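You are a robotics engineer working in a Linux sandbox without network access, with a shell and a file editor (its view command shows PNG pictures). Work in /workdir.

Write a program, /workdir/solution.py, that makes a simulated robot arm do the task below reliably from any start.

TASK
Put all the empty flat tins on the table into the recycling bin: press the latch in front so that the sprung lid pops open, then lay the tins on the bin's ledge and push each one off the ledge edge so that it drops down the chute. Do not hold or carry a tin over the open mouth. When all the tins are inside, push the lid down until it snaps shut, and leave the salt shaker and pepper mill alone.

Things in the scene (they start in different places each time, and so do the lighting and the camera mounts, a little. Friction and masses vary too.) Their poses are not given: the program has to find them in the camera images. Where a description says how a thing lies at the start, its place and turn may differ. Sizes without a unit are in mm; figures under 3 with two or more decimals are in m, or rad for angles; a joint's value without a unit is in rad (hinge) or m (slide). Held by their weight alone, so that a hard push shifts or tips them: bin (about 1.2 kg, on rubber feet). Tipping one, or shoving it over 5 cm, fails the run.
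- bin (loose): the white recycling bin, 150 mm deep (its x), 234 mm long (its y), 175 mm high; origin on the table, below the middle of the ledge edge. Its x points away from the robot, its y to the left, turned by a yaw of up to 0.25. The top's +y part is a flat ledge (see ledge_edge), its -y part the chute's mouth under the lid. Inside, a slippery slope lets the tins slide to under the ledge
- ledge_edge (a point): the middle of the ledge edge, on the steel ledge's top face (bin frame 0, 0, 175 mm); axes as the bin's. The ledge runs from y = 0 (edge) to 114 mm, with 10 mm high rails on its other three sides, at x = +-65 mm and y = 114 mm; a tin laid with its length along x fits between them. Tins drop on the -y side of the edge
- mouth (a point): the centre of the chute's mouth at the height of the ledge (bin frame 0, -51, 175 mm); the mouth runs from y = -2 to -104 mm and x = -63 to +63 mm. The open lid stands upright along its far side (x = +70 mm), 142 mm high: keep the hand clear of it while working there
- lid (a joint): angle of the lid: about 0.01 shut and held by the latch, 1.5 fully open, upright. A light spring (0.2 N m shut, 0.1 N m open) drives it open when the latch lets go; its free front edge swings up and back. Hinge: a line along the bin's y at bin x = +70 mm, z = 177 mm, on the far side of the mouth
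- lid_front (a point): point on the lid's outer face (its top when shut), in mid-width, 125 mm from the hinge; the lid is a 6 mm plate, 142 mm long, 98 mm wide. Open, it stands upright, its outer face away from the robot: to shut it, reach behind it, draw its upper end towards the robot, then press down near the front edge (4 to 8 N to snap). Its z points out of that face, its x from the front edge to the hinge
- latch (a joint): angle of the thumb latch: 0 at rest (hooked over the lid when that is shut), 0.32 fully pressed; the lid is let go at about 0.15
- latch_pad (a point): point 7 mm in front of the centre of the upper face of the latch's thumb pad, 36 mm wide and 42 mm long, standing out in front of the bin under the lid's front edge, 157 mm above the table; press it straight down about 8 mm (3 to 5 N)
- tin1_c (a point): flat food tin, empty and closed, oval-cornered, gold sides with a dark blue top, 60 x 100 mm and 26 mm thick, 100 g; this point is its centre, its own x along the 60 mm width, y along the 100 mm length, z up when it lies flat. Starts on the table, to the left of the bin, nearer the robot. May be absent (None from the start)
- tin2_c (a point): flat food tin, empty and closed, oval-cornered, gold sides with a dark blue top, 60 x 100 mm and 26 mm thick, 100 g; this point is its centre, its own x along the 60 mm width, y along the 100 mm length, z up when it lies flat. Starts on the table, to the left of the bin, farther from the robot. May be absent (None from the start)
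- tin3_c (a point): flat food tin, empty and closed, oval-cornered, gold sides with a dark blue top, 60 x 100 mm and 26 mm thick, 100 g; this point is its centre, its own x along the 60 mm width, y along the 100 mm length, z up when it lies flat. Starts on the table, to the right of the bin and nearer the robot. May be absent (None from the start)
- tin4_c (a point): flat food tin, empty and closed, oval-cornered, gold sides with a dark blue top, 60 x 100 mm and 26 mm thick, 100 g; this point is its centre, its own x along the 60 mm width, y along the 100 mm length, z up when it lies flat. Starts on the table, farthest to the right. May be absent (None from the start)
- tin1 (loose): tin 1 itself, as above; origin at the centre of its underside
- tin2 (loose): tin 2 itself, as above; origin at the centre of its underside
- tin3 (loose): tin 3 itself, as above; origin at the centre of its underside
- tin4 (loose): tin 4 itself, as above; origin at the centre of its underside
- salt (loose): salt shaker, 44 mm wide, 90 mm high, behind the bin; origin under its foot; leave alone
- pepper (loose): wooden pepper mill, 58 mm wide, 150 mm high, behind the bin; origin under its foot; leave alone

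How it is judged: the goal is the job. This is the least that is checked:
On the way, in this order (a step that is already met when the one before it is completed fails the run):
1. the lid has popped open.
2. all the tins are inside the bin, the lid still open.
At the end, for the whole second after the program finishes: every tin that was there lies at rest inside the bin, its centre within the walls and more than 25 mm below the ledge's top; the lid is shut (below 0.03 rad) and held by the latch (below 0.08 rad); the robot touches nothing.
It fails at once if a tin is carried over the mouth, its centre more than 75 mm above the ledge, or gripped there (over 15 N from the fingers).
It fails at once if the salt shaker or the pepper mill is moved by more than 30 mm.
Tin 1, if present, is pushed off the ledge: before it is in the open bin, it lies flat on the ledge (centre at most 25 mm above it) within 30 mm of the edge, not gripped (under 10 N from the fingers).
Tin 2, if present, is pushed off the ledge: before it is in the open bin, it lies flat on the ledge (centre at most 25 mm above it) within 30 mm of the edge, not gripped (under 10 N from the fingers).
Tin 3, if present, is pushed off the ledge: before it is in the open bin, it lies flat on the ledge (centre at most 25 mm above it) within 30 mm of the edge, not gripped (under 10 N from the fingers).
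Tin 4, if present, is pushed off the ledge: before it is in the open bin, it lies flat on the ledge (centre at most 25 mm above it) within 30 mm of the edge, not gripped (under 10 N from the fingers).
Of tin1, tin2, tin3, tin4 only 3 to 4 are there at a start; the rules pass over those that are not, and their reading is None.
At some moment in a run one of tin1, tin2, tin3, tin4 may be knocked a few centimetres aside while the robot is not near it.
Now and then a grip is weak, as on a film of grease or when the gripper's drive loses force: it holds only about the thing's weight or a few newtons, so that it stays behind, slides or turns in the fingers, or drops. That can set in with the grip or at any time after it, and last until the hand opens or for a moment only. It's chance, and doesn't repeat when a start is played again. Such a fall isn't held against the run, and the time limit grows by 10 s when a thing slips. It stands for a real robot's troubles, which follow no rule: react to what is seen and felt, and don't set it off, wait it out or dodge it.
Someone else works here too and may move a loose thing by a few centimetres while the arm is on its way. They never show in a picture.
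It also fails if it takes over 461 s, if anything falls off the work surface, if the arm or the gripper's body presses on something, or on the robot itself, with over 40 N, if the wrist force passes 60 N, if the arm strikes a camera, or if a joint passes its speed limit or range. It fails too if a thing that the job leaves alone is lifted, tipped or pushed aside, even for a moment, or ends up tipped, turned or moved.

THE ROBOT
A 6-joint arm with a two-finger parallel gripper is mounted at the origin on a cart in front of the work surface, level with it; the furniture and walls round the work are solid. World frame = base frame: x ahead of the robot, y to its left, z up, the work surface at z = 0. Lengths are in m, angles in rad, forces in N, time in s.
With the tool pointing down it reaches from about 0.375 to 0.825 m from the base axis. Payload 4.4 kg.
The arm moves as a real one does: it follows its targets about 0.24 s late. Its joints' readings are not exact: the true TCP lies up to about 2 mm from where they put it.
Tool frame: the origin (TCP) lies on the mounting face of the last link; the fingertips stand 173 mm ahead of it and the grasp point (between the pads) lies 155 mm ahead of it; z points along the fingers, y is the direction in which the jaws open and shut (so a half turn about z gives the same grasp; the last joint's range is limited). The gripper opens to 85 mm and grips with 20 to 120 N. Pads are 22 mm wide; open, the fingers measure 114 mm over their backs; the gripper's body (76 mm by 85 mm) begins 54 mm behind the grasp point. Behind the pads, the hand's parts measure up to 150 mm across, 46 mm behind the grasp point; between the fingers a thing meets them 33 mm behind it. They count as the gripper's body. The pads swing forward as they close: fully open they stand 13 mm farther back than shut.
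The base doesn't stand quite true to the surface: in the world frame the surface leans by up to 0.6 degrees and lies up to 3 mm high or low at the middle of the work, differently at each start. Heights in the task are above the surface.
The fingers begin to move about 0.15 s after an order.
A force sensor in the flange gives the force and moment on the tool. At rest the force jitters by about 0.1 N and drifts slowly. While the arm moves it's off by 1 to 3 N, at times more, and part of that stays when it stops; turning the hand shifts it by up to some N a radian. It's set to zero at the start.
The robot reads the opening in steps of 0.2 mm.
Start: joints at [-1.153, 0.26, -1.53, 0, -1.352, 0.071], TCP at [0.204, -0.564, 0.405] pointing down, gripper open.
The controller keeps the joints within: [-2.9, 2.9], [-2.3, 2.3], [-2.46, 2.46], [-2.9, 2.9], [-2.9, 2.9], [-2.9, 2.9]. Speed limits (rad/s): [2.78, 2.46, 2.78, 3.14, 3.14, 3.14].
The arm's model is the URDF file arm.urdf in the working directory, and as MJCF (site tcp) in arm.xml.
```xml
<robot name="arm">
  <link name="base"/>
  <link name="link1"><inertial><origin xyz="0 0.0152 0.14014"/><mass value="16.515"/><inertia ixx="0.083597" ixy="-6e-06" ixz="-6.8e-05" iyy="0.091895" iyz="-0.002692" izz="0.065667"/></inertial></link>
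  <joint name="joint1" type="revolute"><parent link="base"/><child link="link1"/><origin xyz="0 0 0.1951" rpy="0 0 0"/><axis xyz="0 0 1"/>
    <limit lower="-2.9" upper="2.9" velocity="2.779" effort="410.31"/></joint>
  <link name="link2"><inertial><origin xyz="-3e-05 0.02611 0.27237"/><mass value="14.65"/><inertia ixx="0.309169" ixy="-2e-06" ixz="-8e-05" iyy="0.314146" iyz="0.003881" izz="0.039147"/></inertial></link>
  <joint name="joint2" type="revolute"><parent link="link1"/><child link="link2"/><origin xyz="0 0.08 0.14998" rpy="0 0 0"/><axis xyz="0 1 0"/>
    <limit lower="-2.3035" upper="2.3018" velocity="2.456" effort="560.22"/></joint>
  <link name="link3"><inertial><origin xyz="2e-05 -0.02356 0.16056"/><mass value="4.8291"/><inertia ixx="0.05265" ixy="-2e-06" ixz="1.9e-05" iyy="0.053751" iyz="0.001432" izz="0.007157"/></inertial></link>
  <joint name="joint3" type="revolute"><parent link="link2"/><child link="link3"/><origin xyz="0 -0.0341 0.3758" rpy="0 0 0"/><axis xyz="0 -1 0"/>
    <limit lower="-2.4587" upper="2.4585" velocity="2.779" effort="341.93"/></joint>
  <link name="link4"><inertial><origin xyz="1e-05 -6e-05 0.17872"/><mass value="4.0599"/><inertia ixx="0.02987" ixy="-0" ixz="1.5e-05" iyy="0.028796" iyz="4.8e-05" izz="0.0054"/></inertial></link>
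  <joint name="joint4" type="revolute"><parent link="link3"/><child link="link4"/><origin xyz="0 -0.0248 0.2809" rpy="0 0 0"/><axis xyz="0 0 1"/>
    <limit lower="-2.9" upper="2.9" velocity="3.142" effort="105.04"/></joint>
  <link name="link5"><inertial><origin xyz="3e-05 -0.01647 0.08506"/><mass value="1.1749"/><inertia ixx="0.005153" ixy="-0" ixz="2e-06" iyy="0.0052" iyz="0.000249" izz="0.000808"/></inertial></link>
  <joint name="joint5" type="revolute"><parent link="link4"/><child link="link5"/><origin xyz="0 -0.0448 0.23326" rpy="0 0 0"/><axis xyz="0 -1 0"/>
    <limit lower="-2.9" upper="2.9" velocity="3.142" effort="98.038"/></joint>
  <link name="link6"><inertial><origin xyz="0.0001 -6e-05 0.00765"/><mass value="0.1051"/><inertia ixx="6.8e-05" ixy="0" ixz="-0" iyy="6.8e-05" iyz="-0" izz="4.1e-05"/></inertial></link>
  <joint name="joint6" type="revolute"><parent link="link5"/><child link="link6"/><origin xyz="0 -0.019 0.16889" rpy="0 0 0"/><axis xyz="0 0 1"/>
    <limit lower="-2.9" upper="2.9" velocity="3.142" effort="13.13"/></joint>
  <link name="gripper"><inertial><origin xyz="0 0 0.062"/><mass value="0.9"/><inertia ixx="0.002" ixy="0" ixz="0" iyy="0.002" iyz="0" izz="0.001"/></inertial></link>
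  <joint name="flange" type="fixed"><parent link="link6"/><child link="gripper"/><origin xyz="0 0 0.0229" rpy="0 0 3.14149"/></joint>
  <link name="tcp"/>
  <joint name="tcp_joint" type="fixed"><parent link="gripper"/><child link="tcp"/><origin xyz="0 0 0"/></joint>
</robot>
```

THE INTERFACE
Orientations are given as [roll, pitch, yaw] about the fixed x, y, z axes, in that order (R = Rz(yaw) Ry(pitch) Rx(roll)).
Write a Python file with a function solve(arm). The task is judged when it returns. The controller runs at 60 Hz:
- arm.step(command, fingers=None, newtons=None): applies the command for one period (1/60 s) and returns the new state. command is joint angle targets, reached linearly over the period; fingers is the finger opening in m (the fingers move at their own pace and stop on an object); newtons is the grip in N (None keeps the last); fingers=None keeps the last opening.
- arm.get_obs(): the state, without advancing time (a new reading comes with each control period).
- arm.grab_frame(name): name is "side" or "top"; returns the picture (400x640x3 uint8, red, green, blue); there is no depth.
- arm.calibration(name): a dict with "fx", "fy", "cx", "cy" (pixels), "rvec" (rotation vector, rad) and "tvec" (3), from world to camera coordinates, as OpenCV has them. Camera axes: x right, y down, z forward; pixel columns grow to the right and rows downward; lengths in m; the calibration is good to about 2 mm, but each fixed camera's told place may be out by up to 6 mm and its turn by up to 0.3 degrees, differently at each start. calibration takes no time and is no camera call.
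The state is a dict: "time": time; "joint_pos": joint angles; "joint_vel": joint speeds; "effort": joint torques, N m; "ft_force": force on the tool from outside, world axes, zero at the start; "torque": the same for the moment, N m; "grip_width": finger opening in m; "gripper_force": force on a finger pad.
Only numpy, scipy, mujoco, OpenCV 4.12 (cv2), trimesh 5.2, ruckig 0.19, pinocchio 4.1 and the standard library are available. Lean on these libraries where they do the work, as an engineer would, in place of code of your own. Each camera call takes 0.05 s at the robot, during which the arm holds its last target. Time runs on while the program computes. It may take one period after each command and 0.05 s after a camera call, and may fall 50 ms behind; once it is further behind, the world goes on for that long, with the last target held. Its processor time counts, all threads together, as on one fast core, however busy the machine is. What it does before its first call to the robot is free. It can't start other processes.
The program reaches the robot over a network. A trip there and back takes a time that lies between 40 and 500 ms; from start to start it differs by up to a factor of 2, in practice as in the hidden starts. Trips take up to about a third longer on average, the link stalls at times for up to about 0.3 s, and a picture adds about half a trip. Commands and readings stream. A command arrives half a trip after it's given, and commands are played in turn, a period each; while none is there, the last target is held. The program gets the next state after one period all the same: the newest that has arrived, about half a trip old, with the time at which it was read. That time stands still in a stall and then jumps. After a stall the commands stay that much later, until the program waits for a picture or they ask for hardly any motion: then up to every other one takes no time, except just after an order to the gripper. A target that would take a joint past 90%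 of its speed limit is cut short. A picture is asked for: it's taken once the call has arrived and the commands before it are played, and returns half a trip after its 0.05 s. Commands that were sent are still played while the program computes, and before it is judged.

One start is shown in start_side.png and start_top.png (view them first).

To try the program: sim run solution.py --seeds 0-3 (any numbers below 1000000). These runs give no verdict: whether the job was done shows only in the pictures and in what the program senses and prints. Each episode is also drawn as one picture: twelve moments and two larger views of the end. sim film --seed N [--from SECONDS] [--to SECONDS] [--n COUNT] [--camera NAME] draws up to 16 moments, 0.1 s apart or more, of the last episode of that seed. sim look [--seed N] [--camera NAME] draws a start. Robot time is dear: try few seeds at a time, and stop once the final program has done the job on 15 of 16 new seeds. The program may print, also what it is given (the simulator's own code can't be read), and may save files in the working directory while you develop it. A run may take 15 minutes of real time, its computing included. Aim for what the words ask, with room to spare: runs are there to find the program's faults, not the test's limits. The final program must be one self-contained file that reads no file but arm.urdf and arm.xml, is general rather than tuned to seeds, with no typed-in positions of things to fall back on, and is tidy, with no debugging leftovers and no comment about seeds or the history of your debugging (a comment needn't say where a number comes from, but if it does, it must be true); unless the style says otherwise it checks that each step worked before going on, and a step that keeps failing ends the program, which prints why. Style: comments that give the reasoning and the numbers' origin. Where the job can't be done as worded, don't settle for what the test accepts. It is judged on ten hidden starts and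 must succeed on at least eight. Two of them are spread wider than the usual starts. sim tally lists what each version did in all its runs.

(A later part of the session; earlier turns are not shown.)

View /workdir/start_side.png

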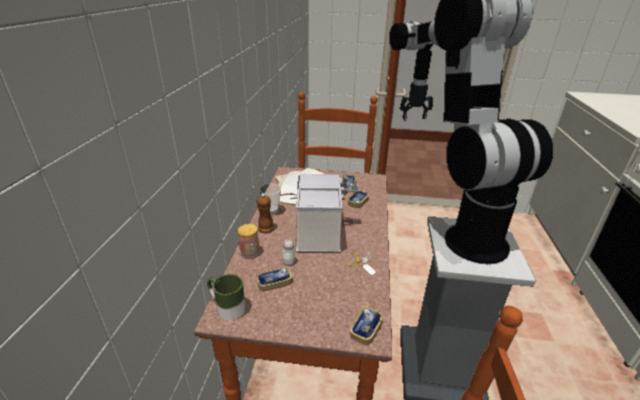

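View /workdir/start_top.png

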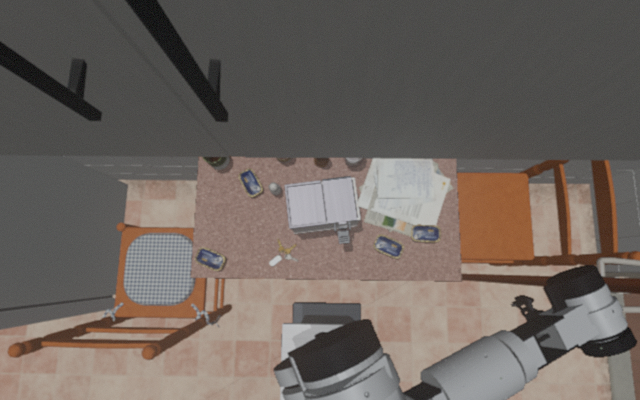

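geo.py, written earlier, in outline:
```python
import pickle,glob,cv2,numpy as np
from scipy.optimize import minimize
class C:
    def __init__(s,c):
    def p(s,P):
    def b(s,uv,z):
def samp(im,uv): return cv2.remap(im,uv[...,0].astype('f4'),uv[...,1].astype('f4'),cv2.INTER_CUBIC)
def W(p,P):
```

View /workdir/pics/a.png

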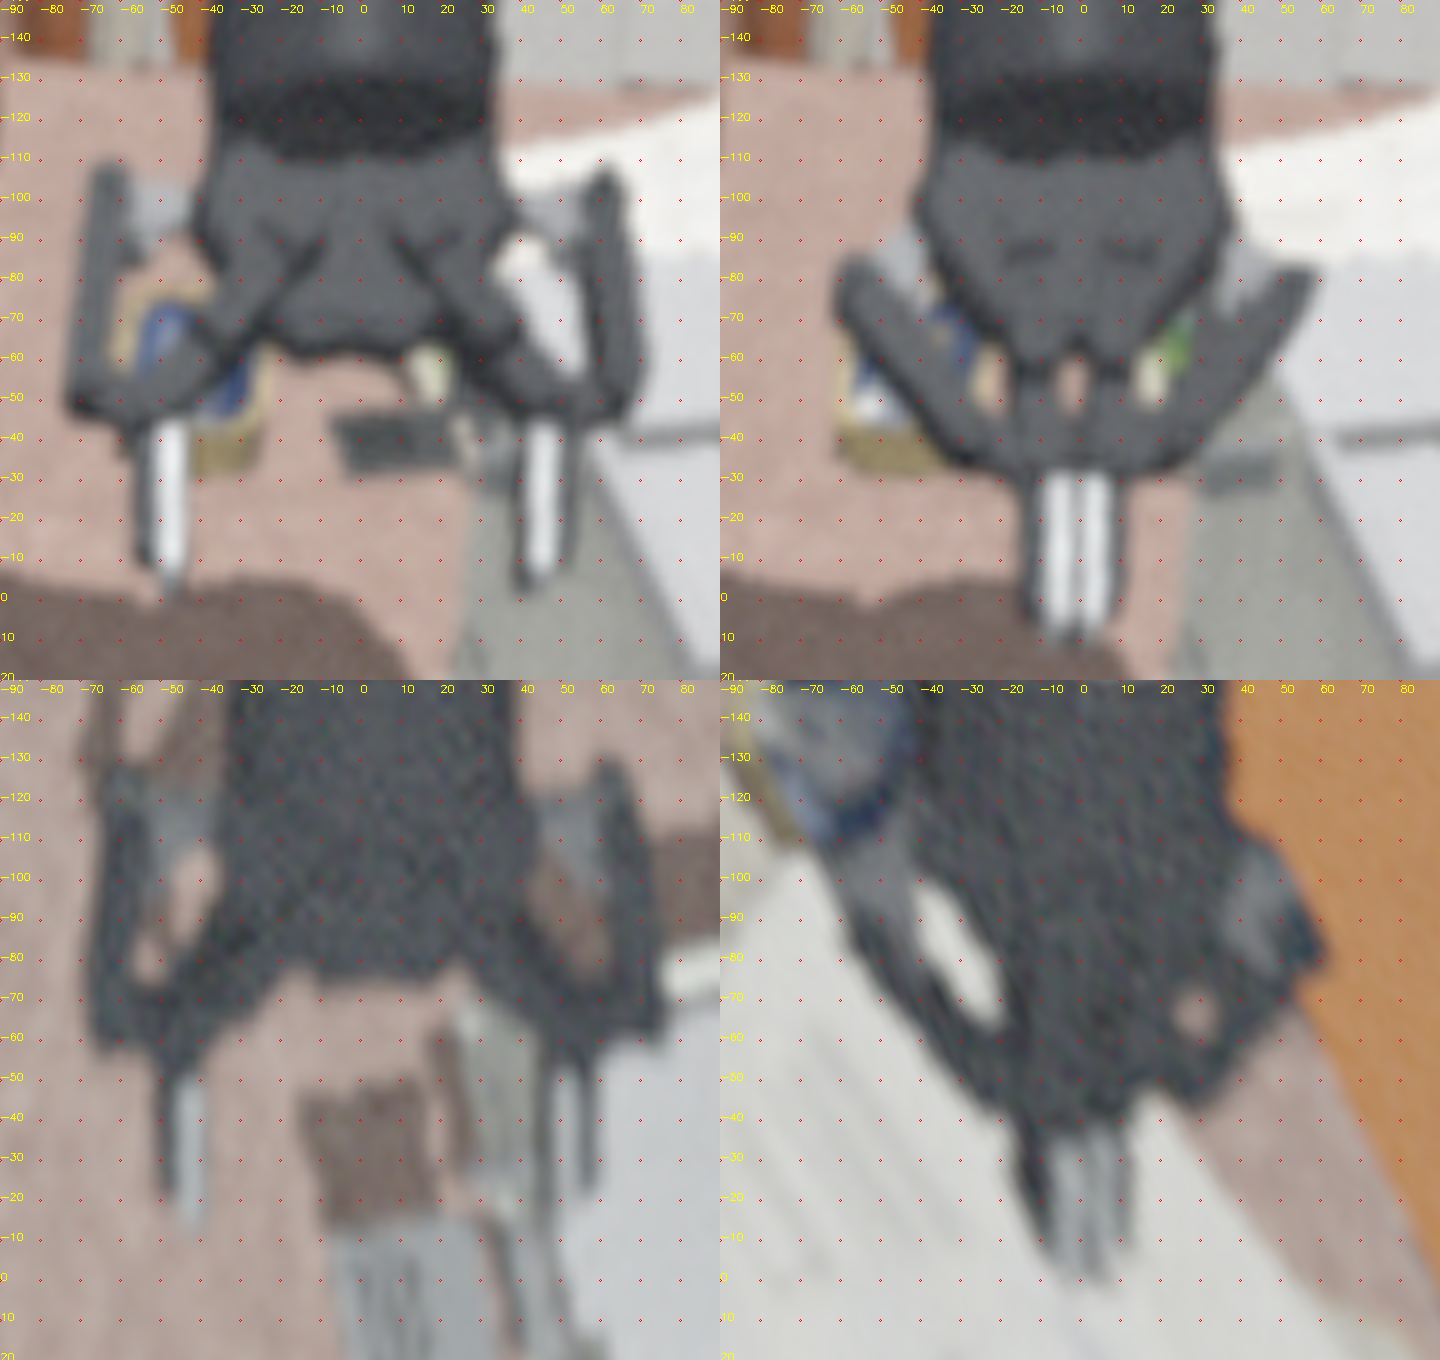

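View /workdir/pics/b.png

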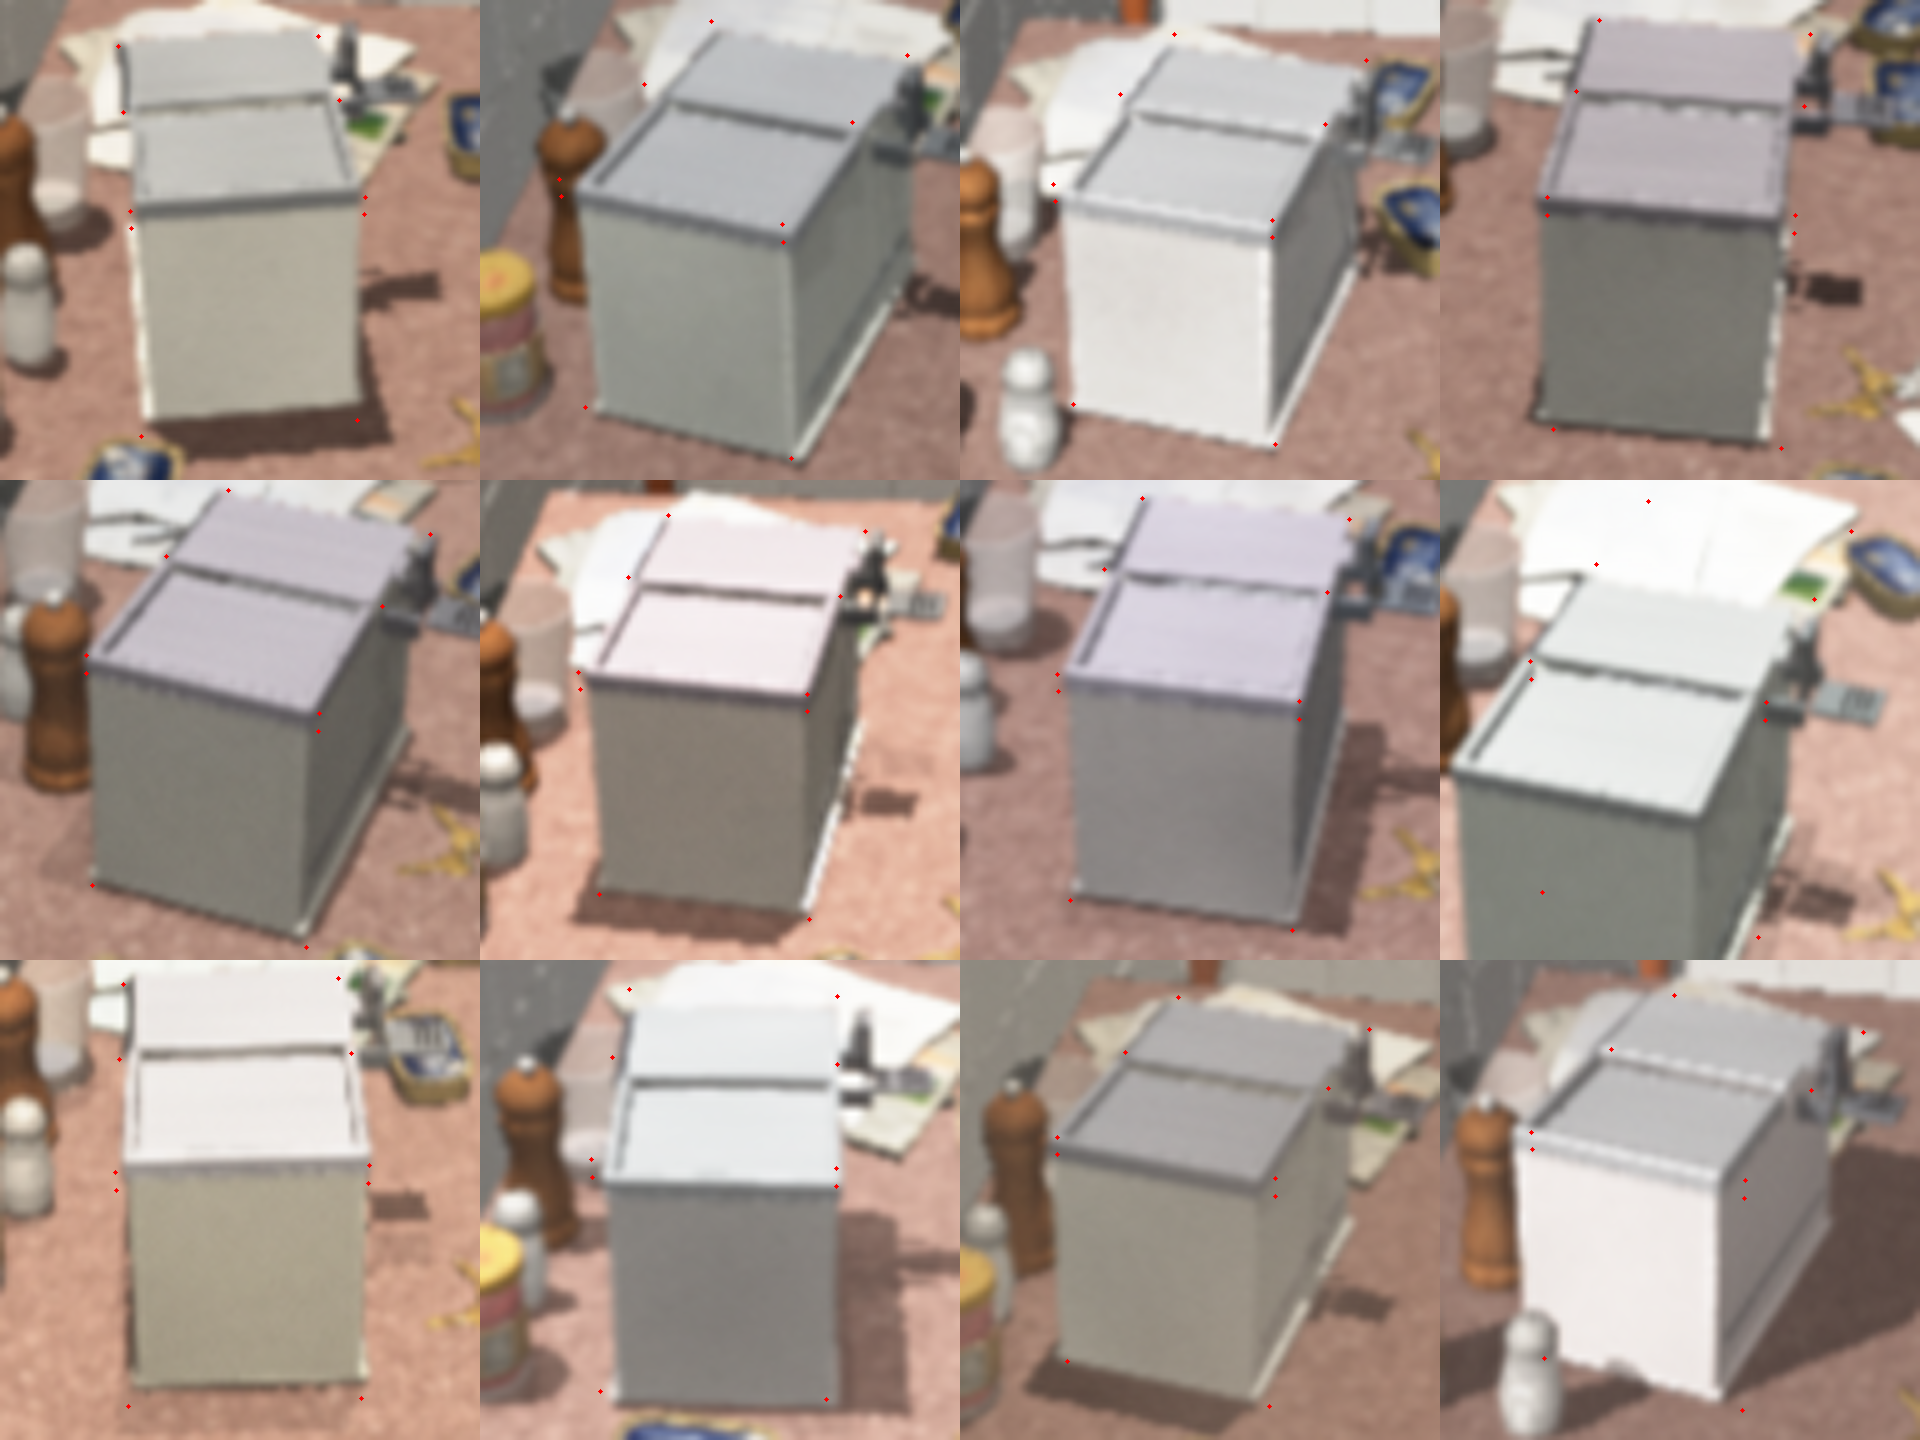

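```bash
cd /workdir; python - <<'E'
import cv2,numpy as np
from geo import *
r=[];A=[]
for d in D:
    c=C(d['cal']['top']);im=d['img']['top'][0].astype('f4')
    P=np.stack(np.broadcast_arrays(np.arange(.8,.2,-.002)[:,None],np.arange(.55,-.6,-.002)[None],.026),-1)
    m=samp(im,c.p(P));S=m.sum(-1)+30
    bl=(m[...,2]-m[...,0])/S;go=(m[...,1]-m[...,2])/S-.5*np.abs(m[...,0]-m[...,1])/S
    r.append(np.dstack([go*2000,go*2000,bl*1000]).clip(0,255))
    n,lab,st,ce=cv2.connectedComponentsWithStats((bl>.09).astype('u1'))
    for i in range(1,n):
        if st[i,4]>200:
            (u,v),(w,h),a=cv2.minAreaRect(np.argwhere(lab==i)[:,::-1].astype('f4'))
            if w<h:a+=90
            print(st[i,4],round(max(w,h)*2),round(min(w,h)*2),end=' | ')
            p=[.8-v*.002,.55-u*.002,-np.radians(a)+np.pi/2]
            Q=np.stack(np.broadcast_arrays(np.arange(-.06,.06,.0005)[None],np.arange(-.04,.04,.0005)[:,None],.026),-1)
            A.append(samp(im,c.p(W(p,Q))))
    print()
cv2.imwrite('pics/a.png',np.vstack([np.hstack(r[i:i+3]) for i in(0,3,6,9)]).astype('u1')[...,::-1])
m=np.mean(A,0);m=(m+m[::-1,::-1])/2;Y=(m[...,0]+m[...,1])/2-m[...,2]
print(Y[70:90].mean(0)[120::4].round());print(Y[80::4,100:140].mean(1).round())
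cv2.imwrite('pics/b.png',np.vstack([np.hstack((A[:39]+[m])[i:i+8]) for i in range(0,40,8)]).clip(0,255).astype('u1')[...,::-1])
E
```

View /workdir/pics/a.png

View /workdir/pics/b.png

```text
483 85 46 | 482 87 47 | 474 86 46 | 
562 87 46 | 551 86 46 | 564 86 45 | 
532 87 46 | 532 89 46 | 526 86 45 | 534 86 47 | 
586 87 47 | 595 87 46 | 581 87 46 | 595 87 47 | 
557 87 46 | 568 87 47 | 563 88 47 | 576 88 47 | 
500 87 47 | 502 87 46 | 524 85 46 | 
493 87 45 | 453 85 46 | 408 87 45 | 
587 88 46 | 609 89 47 | 608 86 47 | 
465 87 47 | 477 87 47 | 460 87 47 | 
555 86 46 | 535 86 45 | 555 87 46 | 570 87 47 | 
375 85 44 | 349 85 44 | 399 85 45 | 364 84 44 | 
579 87 46 | 581 87 46 | 582 87 47 | 
[-30. -29. -27. -24. -21. -19. -17. -16. -15. -14. -14. -14. -15. -16.
 -19. -22. -26. -29. -32. -34. -33. -26. -14.   2.  16.  25.  27.  25.
  21.  19.]
[-26. -25. -25. -24. -22. -22. -24. -29. -35. -41. -39. -26.  -4.  16.
  28.  30.  27.  22.  20.  19.]
```

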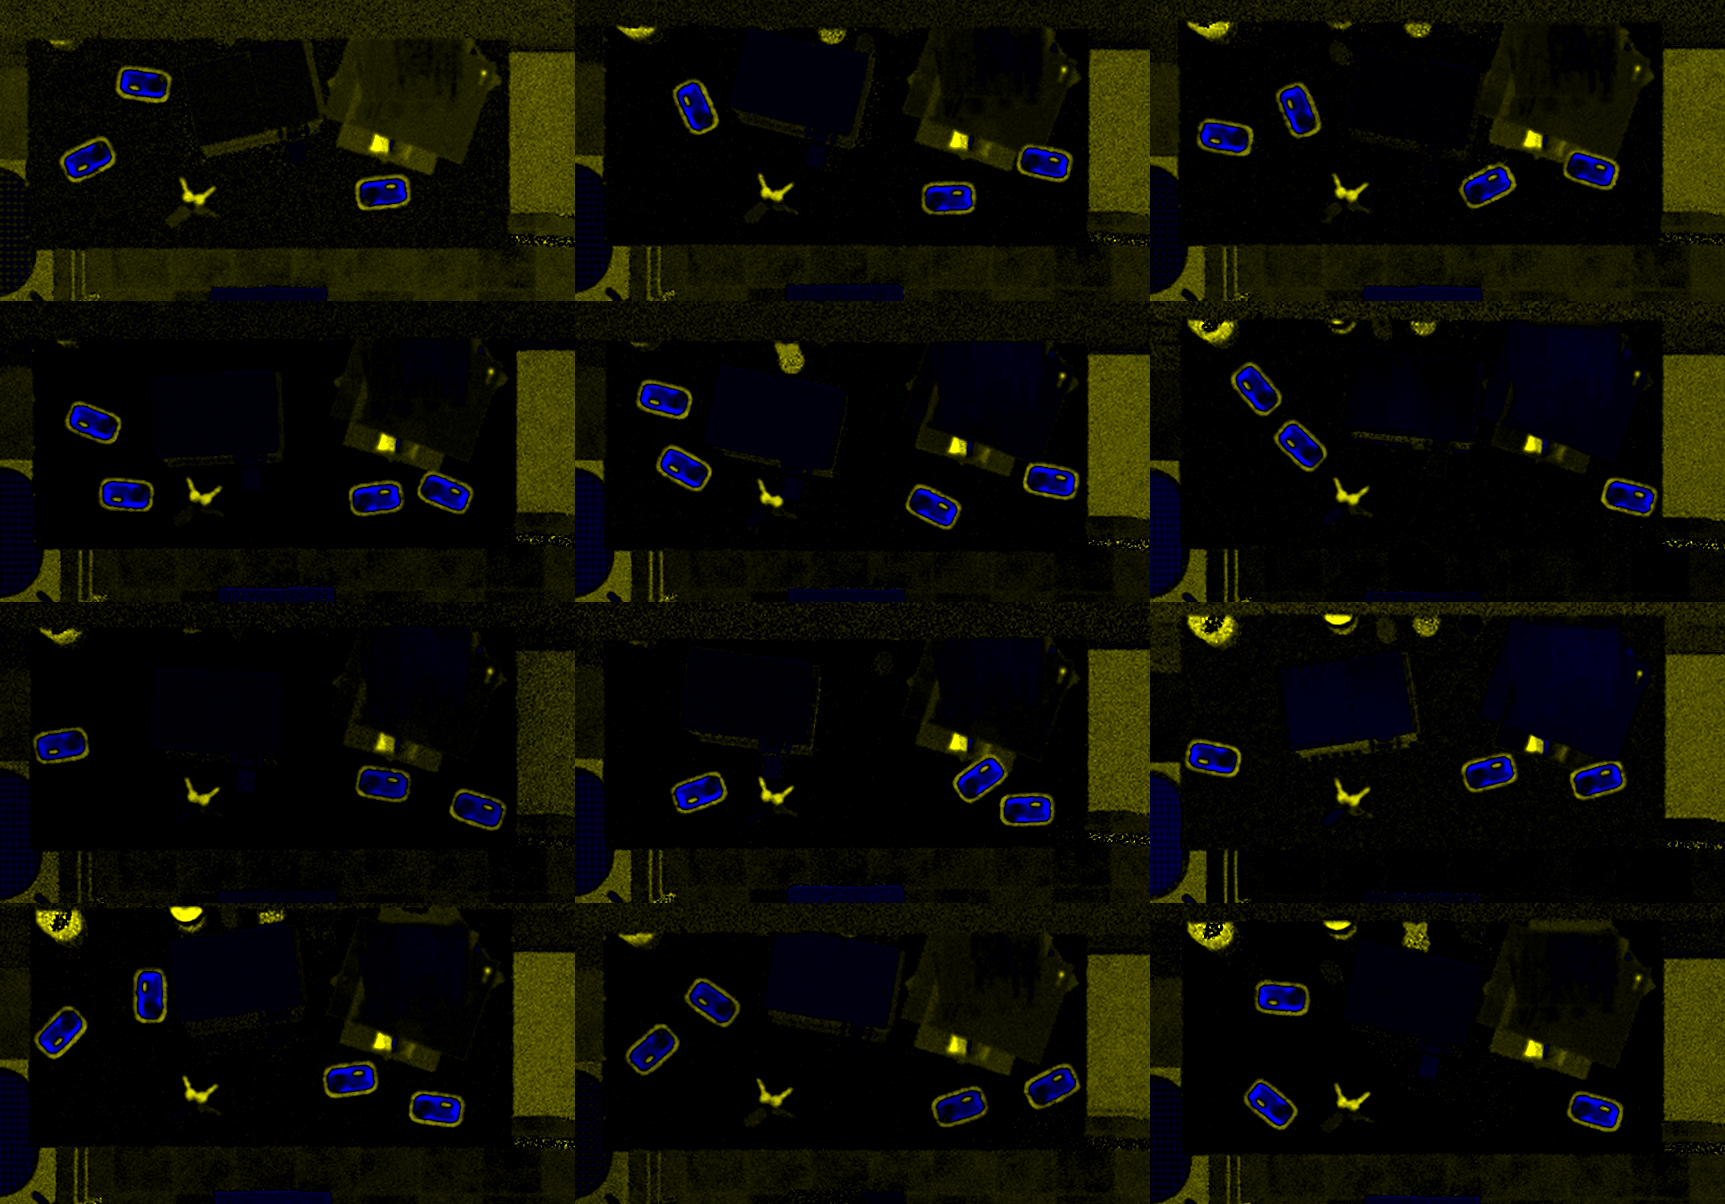

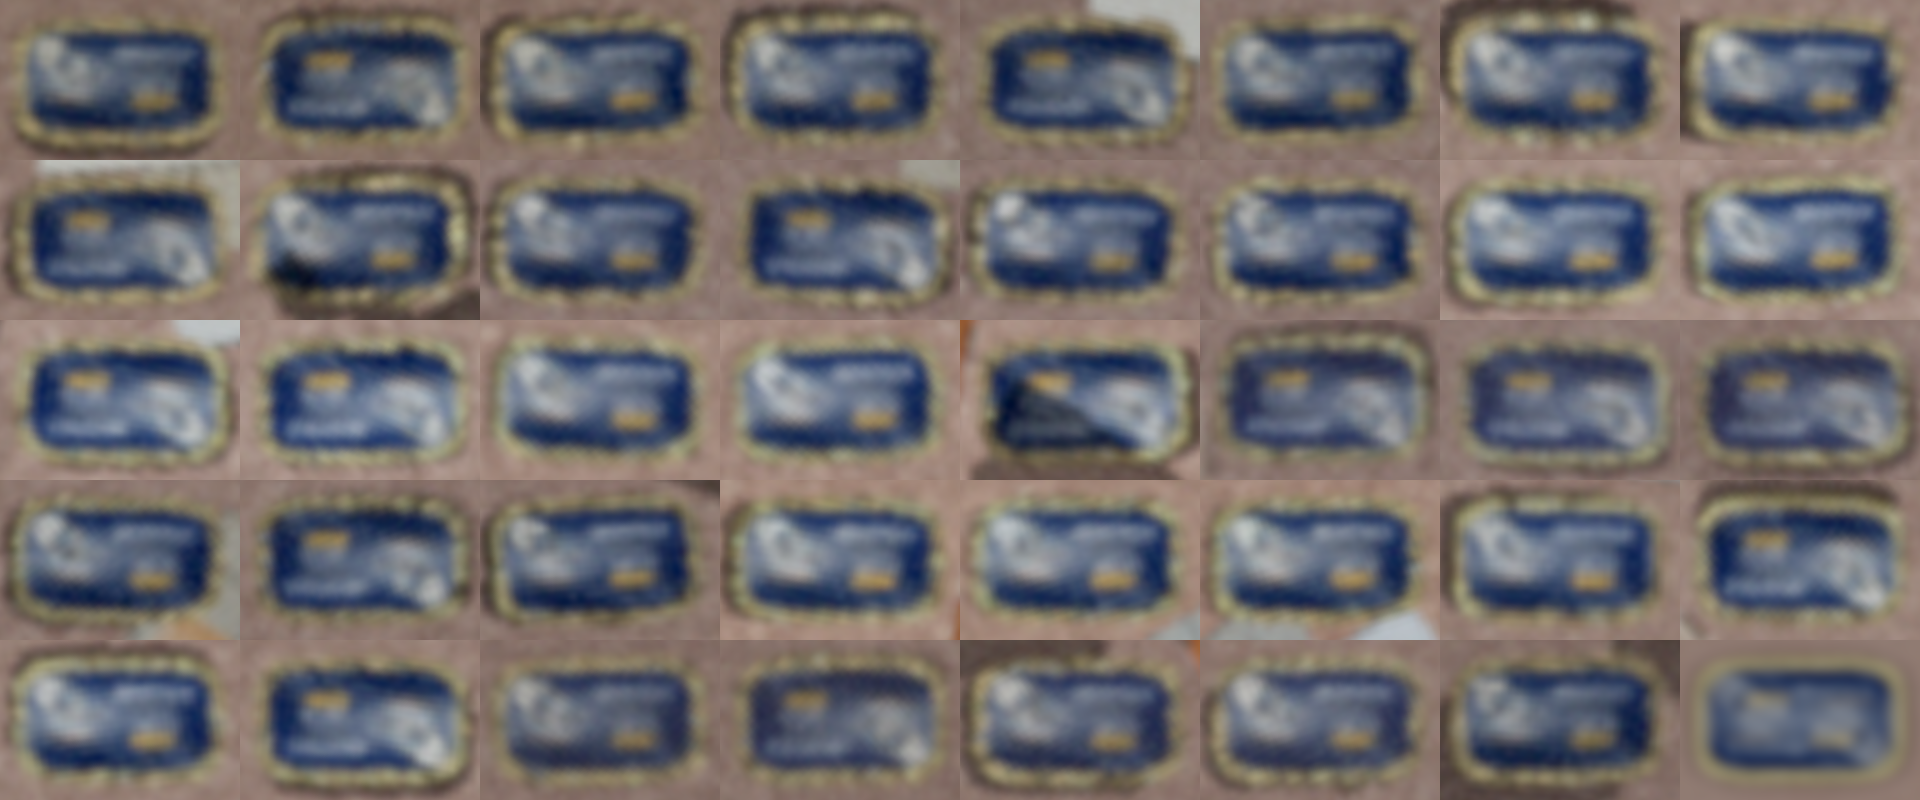

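```bash
cd /workdir; cat > base.py <<'E'
import cv2
import mujoco
import numpy as np
import ruckig
from scipy.optimize import least_squares
from scipy.spatial.transform import Rotation

DT = 1 / 60
UP = np.array([0.0, 0.0, 1.0])
TIP = 0.173
OPEN = 0.085

class Failure(Exception):
    pass

def rot_z(angle):
    c, s = np.cos(angle), np.sin(angle)
    return np.array([[c, -s, 0], [s, c, 0], [0, 0, 1]])

def down(yaw):
    return rot_z(yaw) @ np.diag([1.0, -1.0, -1.0])

def lean(heading, angle):
    return Rotation.from_rotvec(angle * np.array([np.sin(heading), -np.cos(heading), 0])).as_matrix()

def to_world(pose, points):
    return np.asarray(points) @ rot_z(pose[2]).T + [pose[0], pose[1], 0]

def to_local(pose, points):
    return (np.asarray(points) - [pose[0], pose[1], 0]) @ rot_z(pose[2])

def grid(xs, ys, zs):
    return np.stack(np.meshgrid(xs, ys, zs, indexing="ij"), -1)

def timed(start, goal, speed, accel):
    n = len(start)
    job, path = ruckig.InputParameter(n), ruckig.Trajectory(n)
    job.current_position, job.target_position = list(start), list(goal)
    job.max_velocity, job.max_acceleration, job.max_jerk = [speed] * n, [accel] * n, [6 * accel] * n
    job.synchronization = ruckig.Synchronization.Phase
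    ruckig.Ruckig(n).calculate(job, path)
    return [np.array(path.at_time(min(t, path.duration))[0]) for t in np.arange(DT, path.duration + 2 * DT, DT)]

class Robot:
    def __init__(self, arm):
        self.model = mujoco.MjModel.from_xml_path("arm.xml")
        self.data = mujoco.MjData(self.model)
        self.arm = arm
        self.obs = arm.get_obs()
        self.q = np.array(self.obs["joint_pos"])

    def fk(self, q):
        self.data.qpos[:] = q
        mujoco.mj_kinematics(self.model, self.data)
        rot = self.data.site_xmat[0].reshape(3, 3).copy()
        return self.data.site_xpos[0] + TIP * rot[:, 2], rot

    def ik(self, pos, rot, seed):
        q = seed.copy()
        for _ in range(40):
            p, r = self.fk(q)
            error = np.r_[pos - p, Rotation.from_matrix(rot @ r.T).as_rotvec()]
            if np.abs(error).max() < 1e-6:
                return q
            axes = self.data.xaxis
            change = np.linalg.solve(np.vstack([np.cross(axes, p - self.data.xanchor).T, axes.T]), error)
            q += change / max(1, np.abs(change).max() / 0.3)
        raise Failure("reach")

    def send(self, q, **grip):
        self.q = q
        self.obs = self.arm.step(q, **grip)

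    def hold(self, seconds):
        for _ in range(round(seconds / DT)):
            self.send(self.q)

    def settle(self):
        for _ in range(240):
            self.send(self.q)
            if np.abs(self.obs["joint_pos"] - self.q).max() < 6e-4:
                return

    def swing(self, q):
        for target in timed(self.q, q, 1.2, 2.5):
            self.send(target)

    def line(self, pos, rot=None, speed=0.3):
        p0, r0 = self.fk(self.q)
        turn = Rotation.from_matrix((r0 if rot is None else rot) @ r0.T).as_rotvec()
        length = max(np.linalg.norm(pos - p0), 0.25 * np.linalg.norm(turn), 1e-6)
        for (s,) in timed([0], [length], speed, 0.7):
            s /= length
            self.send(self.ik(p0 + s * (pos - p0), Rotation.from_rotvec(s * turn).as_matrix() @ r0, self.q))

class Camera:
    def __init__(self, cal):
        self.focal, self.centre = np.array([cal["fx"], cal["fy"]]), np.array([cal["cx"], cal["cy"]])
        self.rot = Rotation.from_rotvec(np.ravel(cal["rvec"])).as_matrix()
        self.pos = -self.rot.T @ np.ravel(cal["tvec"])

    def project(self, points):
        p = (points - self.pos) @ self.rot.T
        return p[..., :2] / p[..., 2:] * self.focal + self.centre

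    def sample(self, image, points):
        return cv2.remap(image, self.project(points).astype("f4"), None, cv2.INTER_LINEAR)

def find_fingers(camera, image, pos, rot):
    side = np.sign((camera.pos - pos) @ rot[:, 0])
    res, reach = 0.0005, 50
    iy, iz = np.arange(-40, 41), np.arange(-104, -9)
    y, z = np.meshgrid(np.abs(iy) * res, iz * res, indexing="ij")
    bars = ((y < 0.0075) & (z > -0.0375)).astype("f4")
    mask = ((y < 0.0115) | (z < -0.040)).astype("f4")
    bars = cv2.GaussianBlur(bars, (0, 0), 0.002 / res)
    wide = lambda i: np.arange(i[0] - reach, i[-1] + reach + 1) * res
    patch = camera.sample(image[..., 2].copy(), pos + grid([side * 0.011], wide(iy), wide(iz))[0] @ rot.T)
    score = np.nan_to_num(cv2.matchTemplate(patch, bars, cv2.TM_CCOEFF_NORMED, mask=mask))
    i, j = np.unravel_index(score.argmax(), score.shape)
    root = pos + rot @ [side * 0.011, 0, -0.0375]
    return root, rot @ [0, (i - reach) * res, (j - reach) * res], score.max()

BIN_EDGES = [((-0.074, -0.112), (-0.074, 0.122)), ((0.075, -0.112), (0.075, 0.122)),
             ((-0.074, 0.122), (0.075, 0.122)), ((-0.074, -0.112), (0.075, -0.112)),
             ((-0.143, -0.069), (-0.103, -0.069)), ((-0.143, -0.033), (-0.103, -0.033)), ((-0.143, -0.069), (-0.143, -0.033))]

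def find_bin(camera, image):
    def search(centre, reach, yaws, res):
        gap = round(0.003 / res)
        ix, iy = np.arange(-round(0.146 / res), round(0.078 / res)), np.arange(-round(0.116 / res), round(0.126 / res))
        lines = np.zeros((2, len(ix), len(iy)), "f4")
        for a, b in BIN_EDGES:
            i0, j0, i1, j1 = np.round(np.array(a + b) / res).astype(int) - [ix[0], iy[0]] * 2
            lines[int(j0 == j1), i0:i1 + 1, j0:j1 + 1] = 1
        n = np.round(np.array(reach) / res).astype(int)
        plane = grid(np.arange(ix[0] - n[0], ix[-1] + n[0] + 1) * res, np.arange(iy[0] - n[1], iy[-1] + n[1] + 1) * res, [0.18])[:, :, 0]
        best = (-1, None)
        for yaw in yaws:
            view = camera.sample(image, to_world((*centre, yaw), plane))
            score = 0
            for axis in (0, 1):
                step = np.abs(np.roll(view, gap, axis) - np.roll(view, -gap, axis))
                score = score + cv2.matchTemplate(np.sqrt(step @ np.ones(3, "f4")), lines[axis], cv2.TM_CCORR)
            at = np.array(np.unravel_index(score.argmax(), score.shape))
            if score.max() / lines.sum() > best[0]:
                best = score.max() / lines.sum(), np.r_[to_world((*centre, yaw), [*(at - n) * res, 0])[:2], yaw]
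        return best
    _, pose = search((0.58, 0), (0.22, 0.36), np.arange(-0.48, 0.49, 0.04), 0.003)
    return search(pose[:2], (0.006, 0.006), pose[2] + np.arange(-0.04, 0.041, 0.008), 0.001)

def outline(half_x, half_y, radius, z):
    a = np.linspace(0, 2 * np.pi, 48, endpoint=False)
    rays = np.c_[np.cos(a), np.sin(a)]
    unit = rays / (np.abs(rays) ** 4).sum(1, keepdims=True) ** 0.25
    return np.c_[unit * [half_x, half_y], np.full(len(a), z)]

def fit_outline(camera, feature, pose, inner, outer):
    both = np.r_[inner, outer]
    for size in (0.005, 0.0015, 0.0005):
        poses = pose + grid(*[np.arange(-3, 4) * size] * 2, np.arange(-3, 4) * size * 20).reshape(-1, 3)
        c, s = np.cos(poses[:, 2:]), np.sin(poses[:, 2:])
        points = np.stack(np.broadcast_arrays(poses[:, :1] + c * both[:, 0] - s * both[:, 1], poses[:, 1:2] + s * both[:, 0] + c * both[:, 1], both[:, 2]), -1)
        values = camera.sample(feature, points)
        contrast = values[:, :len(inner)] - values[:, len(inner):]
        best = contrast.mean(1).argmax()
        pose = poses[best]
    return pose, contrast[best]

def find_tins(camera, image, z=0.026):
    blue = (image[..., 2] - (image[..., 0] + image[..., 1]) / 2) / (image.sum(-1) + 30)
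    plane = grid(np.arange(0.2, 0.85, 0.002), np.arange(-0.6, 0.6, 0.002), [z])[:, :, 0]
    mask = (camera.sample(blue, plane) > 0.06).astype("u1")
    count, labels, stats, _ = cv2.connectedComponentsWithStats(mask)
    out = []
    for k in np.flatnonzero(stats[1:, 4] > 120) + 1:
        centre, (a, b), angle = cv2.minAreaRect(plane[labels == k][:, :2].astype("f4"))
        pose = np.r_[centre, np.radians(angle + 90 * (b > a))]
        pose, con = fit_outline(camera, blue, pose, outline(0.041, 0.020, 0, z), outline(0.050, 0.029, 0, z))
        out.append((pose, con, max(a, b), min(a, b)))
    return out
E
cat > t1.py <<'E'
from base import *
import geo,time
np.set_printoptions(precision=3,suppress=True)
for d in geo.D:
    c=Camera(d['cal']['top']);im=d['img']['top'][0].astype('f4');t=time.time()
    s,p=find_bin(c,im);print(round(s,2),p,round(time.time()-t,2))
    for q,con,a,b in find_tins(c,im): print('    ',q,to_local(p,[q[0],q[1],0])[:2],con.mean().round(3),np.percentile(con,20).round(3),round(a,3),round(b,3))
E
python t1.py
```

```text
9.18 [0.592 0.037 0.216] 0.71
     [ 0.416 -0.214  1.673] [-0.226 -0.208] 0.237 0.132 0.086 0.047
     [0.482 0.374 2.01 ] [-0.035  0.353] 0.219 0.15 0.087 0.048
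     [0.633 0.263 1.424] [0.089 0.211] 0.226 0.136 0.086 0.046
9.76 [ 0.603  0.082 -0.264] 0.5
     [ 0.404 -0.195  1.593] [-0.119 -0.32 ] 0.233 0.129 0.089 0.046
     [ 0.475 -0.388  1.362] [-0.001 -0.487] 0.232 0.141 0.087 0.047
     [0.587 0.31  0.437] [-0.075  0.216] 0.227 0.142 0.088 0.047
9.28 [ 0.576  0.016 -0.192] 0.51
     [ 0.429 -0.123  2.014] [-0.118 -0.164] 0.227 0.136 0.087 0.047
     [ 0.461 -0.33   1.273] [-0.046 -0.362] 0.228 0.122 0.087 0.046
     [0.526 0.401 1.403] [-0.122  0.368] 0.218 0.129 0.091 0.047
     [0.58  0.254 0.391] [-0.042  0.234] 0.212 0.143 0.088 0.047
8.88 [0.552 0.1   0.048] 0.5
     [ 0.406 -0.201  1.675] [-0.16  -0.293] 0.232 0.128 0.088 0.048
     [ 0.418 -0.339  1.17 ] [-0.155 -0.432] 0.231 0.14 0.088 0.048
     [0.413 0.298 1.498] [-0.129  0.204] 0.234 0.14 0.087 0.048
     [0.557 0.364 1.204] [0.018 0.263] 0.23 0.153 0.089 0.048
10.32 [ 0.548  0.131 -0.208] 0.51
     [ 0.389 -0.165  1.097] [-0.095 -0.322] 0.231 0.13 0.089 0.047
     [ 0.441 -0.401  1.371] [ 0.005 -0.543] 0.234 0.139 0.088 0.047
     [0.466 0.332 1.067] [-0.122  0.18 ] 0.229 0.13 0.088 0.047
     [0.605 0.372 1.305] [0.005 0.248] 0.226 0.135 0.088 0.047
10.47 [ 0.584  0.015 -0.104] 0.53
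     [ 0.409 -0.407  1.325] [-0.13  -0.438] 0.226 0.132 0.086 0.046
     [0.512 0.249 0.815] [-0.096  0.226] 0.214 0.105 0.088 0.047
     [0.624 0.338 0.712] [0.007 0.326] 0.214 0.111 0.088 0.047
9.17 [ 0.56   0.097 -0.048] 0.53
     [ 0.386 -0.405  1.248] [-0.15 -0.51] 0.157 0.109 0.088 0.046
     [ 0.437 -0.216  1.406] [-0.107 -0.318] 0.15 0.107 0.087 0.047
     [0.514 0.429 1.733] [-0.062  0.329] 0.167 0.114 0.09 0.046
9.46 [ 0.585  0.178 -0.128] 0.5
     [ 0.385 -0.353  1.601] [-0.13  -0.552] 0.244 0.142 0.086 0.048
     [0.42  0.302 1.897] [-0.18   0.103] 0.232 0.144 0.089 0.048
     [ 0.448 -0.259  2.19 ] [-0.08 -0.45] 0.242 0.138 0.089 0.047
11.31 [0.576 0.137 0.152] 0.49
     [ 0.445 -0.344  1.849] [-0.203 -0.456] 0.216 0.116 0.087 0.047
     [ 0.459 -0.127  1.826] [-0.155 -0.244] 0.213 0.115 0.087 0.048
     [0.488 0.424 1.353] [-0.043  0.297] 0.221 0.132 0.088 0.047
11.12 [0.629 0.065 0.128] 0.51
     [ 0.39  -0.321  1.451] [-0.286 -0.353] 0.233 0.131 0.089 0.048
     [ 0.448 -0.149  1.703] [-0.206 -0.189] 0.223 0.12 0.089 0.047
     [0.544 0.429 2.376] [-0.038  0.372] 0.221 0.123 0.088 0.047
     [0.615 0.25  0.01 ] [0.011 0.185] 0.21 0.141 0.088 0.046
8.97 [ 0.618  0.024 -0.176] 0.66
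     [ 0.393 -0.218  1.863] [-0.18  -0.278] 0.16 0.123 0.085 0.046
     [ 0.434 -0.403  2.024] [-0.107 -0.452] 0.177 0.123 0.085 0.046
     [0.508 0.396 2.295] [-0.174  0.347] 0.164 0.129 0.086 0.045
     [0.602 0.275 0.95 ] [-0.061  0.244] 0.169 0.125 0.086 0.045
10.39 [ 0.588  0.017 -0.232] 0.53
     [ 0.384 -0.339  1.282] [-0.117 -0.393] 0.245 0.146 0.088 0.047
     [0.398 0.31  0.866] [-0.253  0.242] 0.238 0.145 0.087 0.047
     [0.611 0.286 1.47 ] [-0.04   0.268] 0.226 0.142 0.088 0.047
```

```bash
cd /workdir; cat > ex2.py <<'E'
import sys;sys.path.insert(0,'/workdir')
from base import *
import pickle
np.set_printoptions(precision=4,suppress=True,linewidth=200)
def solve(arm):
    r=Robot(arm);home=r.q.copy();cam={n:Camera(arm.calibration(n)) for n in('top','side')};ims={}
    def pic(k,names=('top','side')):
        r.settle();ims[k]={n:arm.grab_frame(n) for n in names};ims[k]['q']=r.obs['joint_pos'];return ims[k][names[0]].astype('f4')
    def go(p,R): r.swing(r.ik(np.array(p),R,r.q))
    def F(): 
        f=[]
        for i in range(12):r.send(r.q);f.append(r.obs['ft_force'])
        return np.mean(f,0)
    def steps(name,dz,n,lim):
        r.settle();f0=F();p,R=r.fk(r.q);out=[]
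        for i in range(n):
            p=p-dz*UP;r.send(r.ik(p,R,r.q));r.hold(.75);f=F()-f0;out.append((round(p[2]*1e3,1),round(r.fk(r.obs['joint_pos'])[0][2]*1e3,1),round(f[2],1)))
            if f[2]>lim:break
        print(name,' '.join('%.1f/%.1f:%.1f'%o for o in out))
    def creep(v,lim,depth):
        r.settle();f0=F();p,R=r.fk(r.q)
        for i in range(int(depth/v*60)):
            p=p-v/60*UP;r.send(r.ik(p,R,r.q))
            if r.obs['ft_force'][2]-f0[2]>lim:break
        m=r.fk(r.obs['joint_pos'])[0];r.send(r.ik(m+.0008*UP,R,r.q));pk=0
        for i in range(50):r.send(r.q);pk=max(pk,r.obs['ft_force'][2]-f0[2])
        print('creep',p[2],m[2],pk)
    def grip(w,n=40): r.send(r.q,fingers=w,newtons=n);r.hold(1.3)
    try:
        pic('0');r.send(r.q,fingers=0);offs=[]
        for k,(y,t) in enumerate([(-.28,.96),(0,1.22),(.26,1.45)]):
            go([.43,y,.30],lean(np.pi/2,t)@down(np.pi/2 if k else np.pi/2));im=pic('c%d'%k,('top',))
            o=find_fingers(cam['top'],im,*r.fk(r.obs['joint_pos']));print(o,r.q);offs.append(o[1])
        go([.48,.08,.27],down(np.pi/2));im=pic('cs',('side',));print(find_fingers(cam['side'],im,*r.fk(r.obs['joint_pos'])))
        cam['top'].pos-=np.mean(offs,0)*[1,1,0]
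        im=ims['0']['top'].astype('f4');b=find_bin(cam['top'],im)[1];print(b)
        B=lambda *p:to_world(b,p)
        go(B(-.127,-.051,.24),down(b[2]));r.line(B(-.127,-.051,.163));steps('latch',.0015,14,8);r.line(B(-.127,-.051,.25))
        r.swing(home);im=pic('open');tins=[t[0] for t in find_tins(cam['top'],im)];print(tins)
        t=tins[0];R=down(t[2]-np.pi);T=lambda *p:to_world(t,p);r.send(r.q,fingers=OPEN)
        go(T(0,0,.2),R);r.line(T(0,.04,.05));r.line(T(0,.04,.021));creep(.0015,3,.02);steps('finger on tin',.0003,12,22)
        r.line(T(0,.04,.05));r.line(T(0,0,.05));r.line(T(0,0,.005));r.settle();grip(0,25);print(r.obs['grip_width'],r.obs['gripper_force'])
        r.line(T(0,0,.24));r.line(B(-.18,.04,.24),down(b[2]));pic('gate');r.line(B(0,.04,.24));pic('hover');r.line(B(0,.04,.188));creep(.0015,3,.02);steps('tin on ledge',.0003,12,22)
        r.line(r.fk(r.q)[0]+.0015*UP);grip(OPEN);r.line(B(0,.04,.25));pic('laid');grip(0);r.line(B(0,.092,.25));r.line(B(0,.092,.187),speed=.05);r.line(B(0,.015,.187),speed=.05);r.line(B(0,.03,.25));pic('pushed')
        r.send(r.q,fingers=OPEN);r.line(B(-.18,.04,.25));r.swing(home);pic('in')
        t=tins[1];R=down(t[2]-np.pi/2-np.pi/2);go(T(0,0,.2),R);r.line(T(0,0,.005));r.settle();grip(0,25);r.line(T(0,0,.1))
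        r.line(np.array([.38,-.22,.1]),down(0));r.line(np.array([.38,-.22,.07]),lean(np.pi/2,1.1)@down(0));grip(OPEN);r.line(np.array([.38,-.26,.2]));r.swing(home);pic('edge')
        r.send(r.q,fingers=0);go(B(-.15,.05,.36),down(b[2]));r.line(B(.1,-.051,.36));r.line(B(.1,-.051,.29));pic('behind')
        for a in np.arange(1.5,.1,-.1):
            r.line(B(.07-.11*np.cos(a)+.011+.004*np.sin(a),-.051,.177+.11*np.sin(a)+.004*np.cos(a)),speed=.06)
        r.line(B(-.03,-.051,.192),speed=.03);pic('low');steps('lid',.0008,22,18);r.line(B(-.03,-.051,.3));r.swing(home);pic('shut')
    finally:
        pickle.dump((ims,{n:arm.calibration(n) for n in cam},cam['top'].pos,b),open('data/ex2.pkl','wb'))
E
cat > dry.py <<'E'
import ex2,numpy as np,geo
d=geo.D[1]
class A:
    q=d['obs']['joint_pos'];t=0;mx=0;qm=0
    def get_obs(s):return dict(joint_pos=s.q,time=s.t,ft_force=np.zeros(3),grip_width=0,gripper_force=0)
    def step(s,q,**k):s.mx=max(s.mx,abs(q-s.q).max()*60);s.qm=np.maximum(s.qm,abs(q));s.q=q;s.t+=1/60;return s.get_obs()
    def grab_frame(s,n):return d['img'][n][0]
    def calibration(s,n):return d['cal'][n]
a=A();ex2.solve(a);print(a.t,a.mx,a.qm)
E
python dry.py | cut -c1-200
```

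```text
(array([ 0.43  , -0.3044,  0.3305]), array([ 0.0135, -0.0131,  0.0092]), np.float32(0.7136504)) [-0.8904  0.6374 -1.1297  0.6438 -2.109  -2.3396]
(array([ 0.43  , -0.0314,  0.3232]), array([-0.0005,  0.0193, -0.007 ]), np.float32(0.47139278)) [-0.6418  0.3079 -1.7315  0.9305 -1.9245 -2.2753]
(array([0.43  , 0.2241, 0.3154]), array([ 0.013 ,  0.0174, -0.0021]), np.float32(0.70442563)) [-0.2454  0.2098 -2.0336  1.3221 -1.6846 -2.2724]
(array([0.48  , 0.091 , 0.3075]), array([-0.0155, -0.    ,  0.025 ]), np.float32(0.7571062))
[ 0.5942  0.0749 -0.264 ]
latch 161.5/161.5:0.0 160.0/160.0:0.0 158.5/158.5:0.0 157.0/157.0:0.0 155.5/155.5:0.0 154.0/154.0:0.0 152.5/152.5:0.0 151.0/151.0:0.0 149.5/149.5:0.0 148.0/148.0:0.0 146.5/146.5:0.0 145.0/145.0:0.0 14
[array([ 0.3959, -0.2034,  1.5934]), array([ 0.4666, -0.3955,  1.3621]), array([0.5779, 0.3022, 0.4424])]
creep 0.001000066038719611 0.0010000660757748525 0
finger on tin 1.5/1.5:0.0 1.2/1.2:0.0 0.9/0.9:0.0 0.6/0.6:0.0 0.3/0.3:0.0 0.0/0.0:0.0 -0.3/-0.3:0.0 -0.6/-0.6:0.0 -0.9/-0.9:0.0 -1.2/-1.2:0.0 -1.5/-1.5:0.0 -1.8/-1.8:0.0
0 0
creep 0.16800002635514716 0.16800002644739434 0
tin on ledge 168.5/168.5:0.0 168.2/168.2:0.0 167.9/167.9:0.0 167.6/167.6:0.0 167.3/167.3:0.0 167.0/167.0:0.0 166.7/166.7:0.0 166.4/166.4:0.0 166.1/166.1:0.0 165.8/165.8:0.0 165.5/165.5:0.0 165.2/165.2
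lid 191.2/191.2:0.0 190.4/190.4:0.0 189.6/189.6:0.0 188.8/188.8:0.0 188.0/188.0:0.0 187.2/187.2:0.0 186.4/186.4:0.0 185.6/185.6:0.0 184.8/184.8:0.0 184.0/184.0:0.0 183.2/183.2:0.0 182.4/182.4:0.0 181.
151.5833333333461 1.2000000000000277 [1.1528 0.8699 2.2364 1.3221 2.109  2.3396]
```

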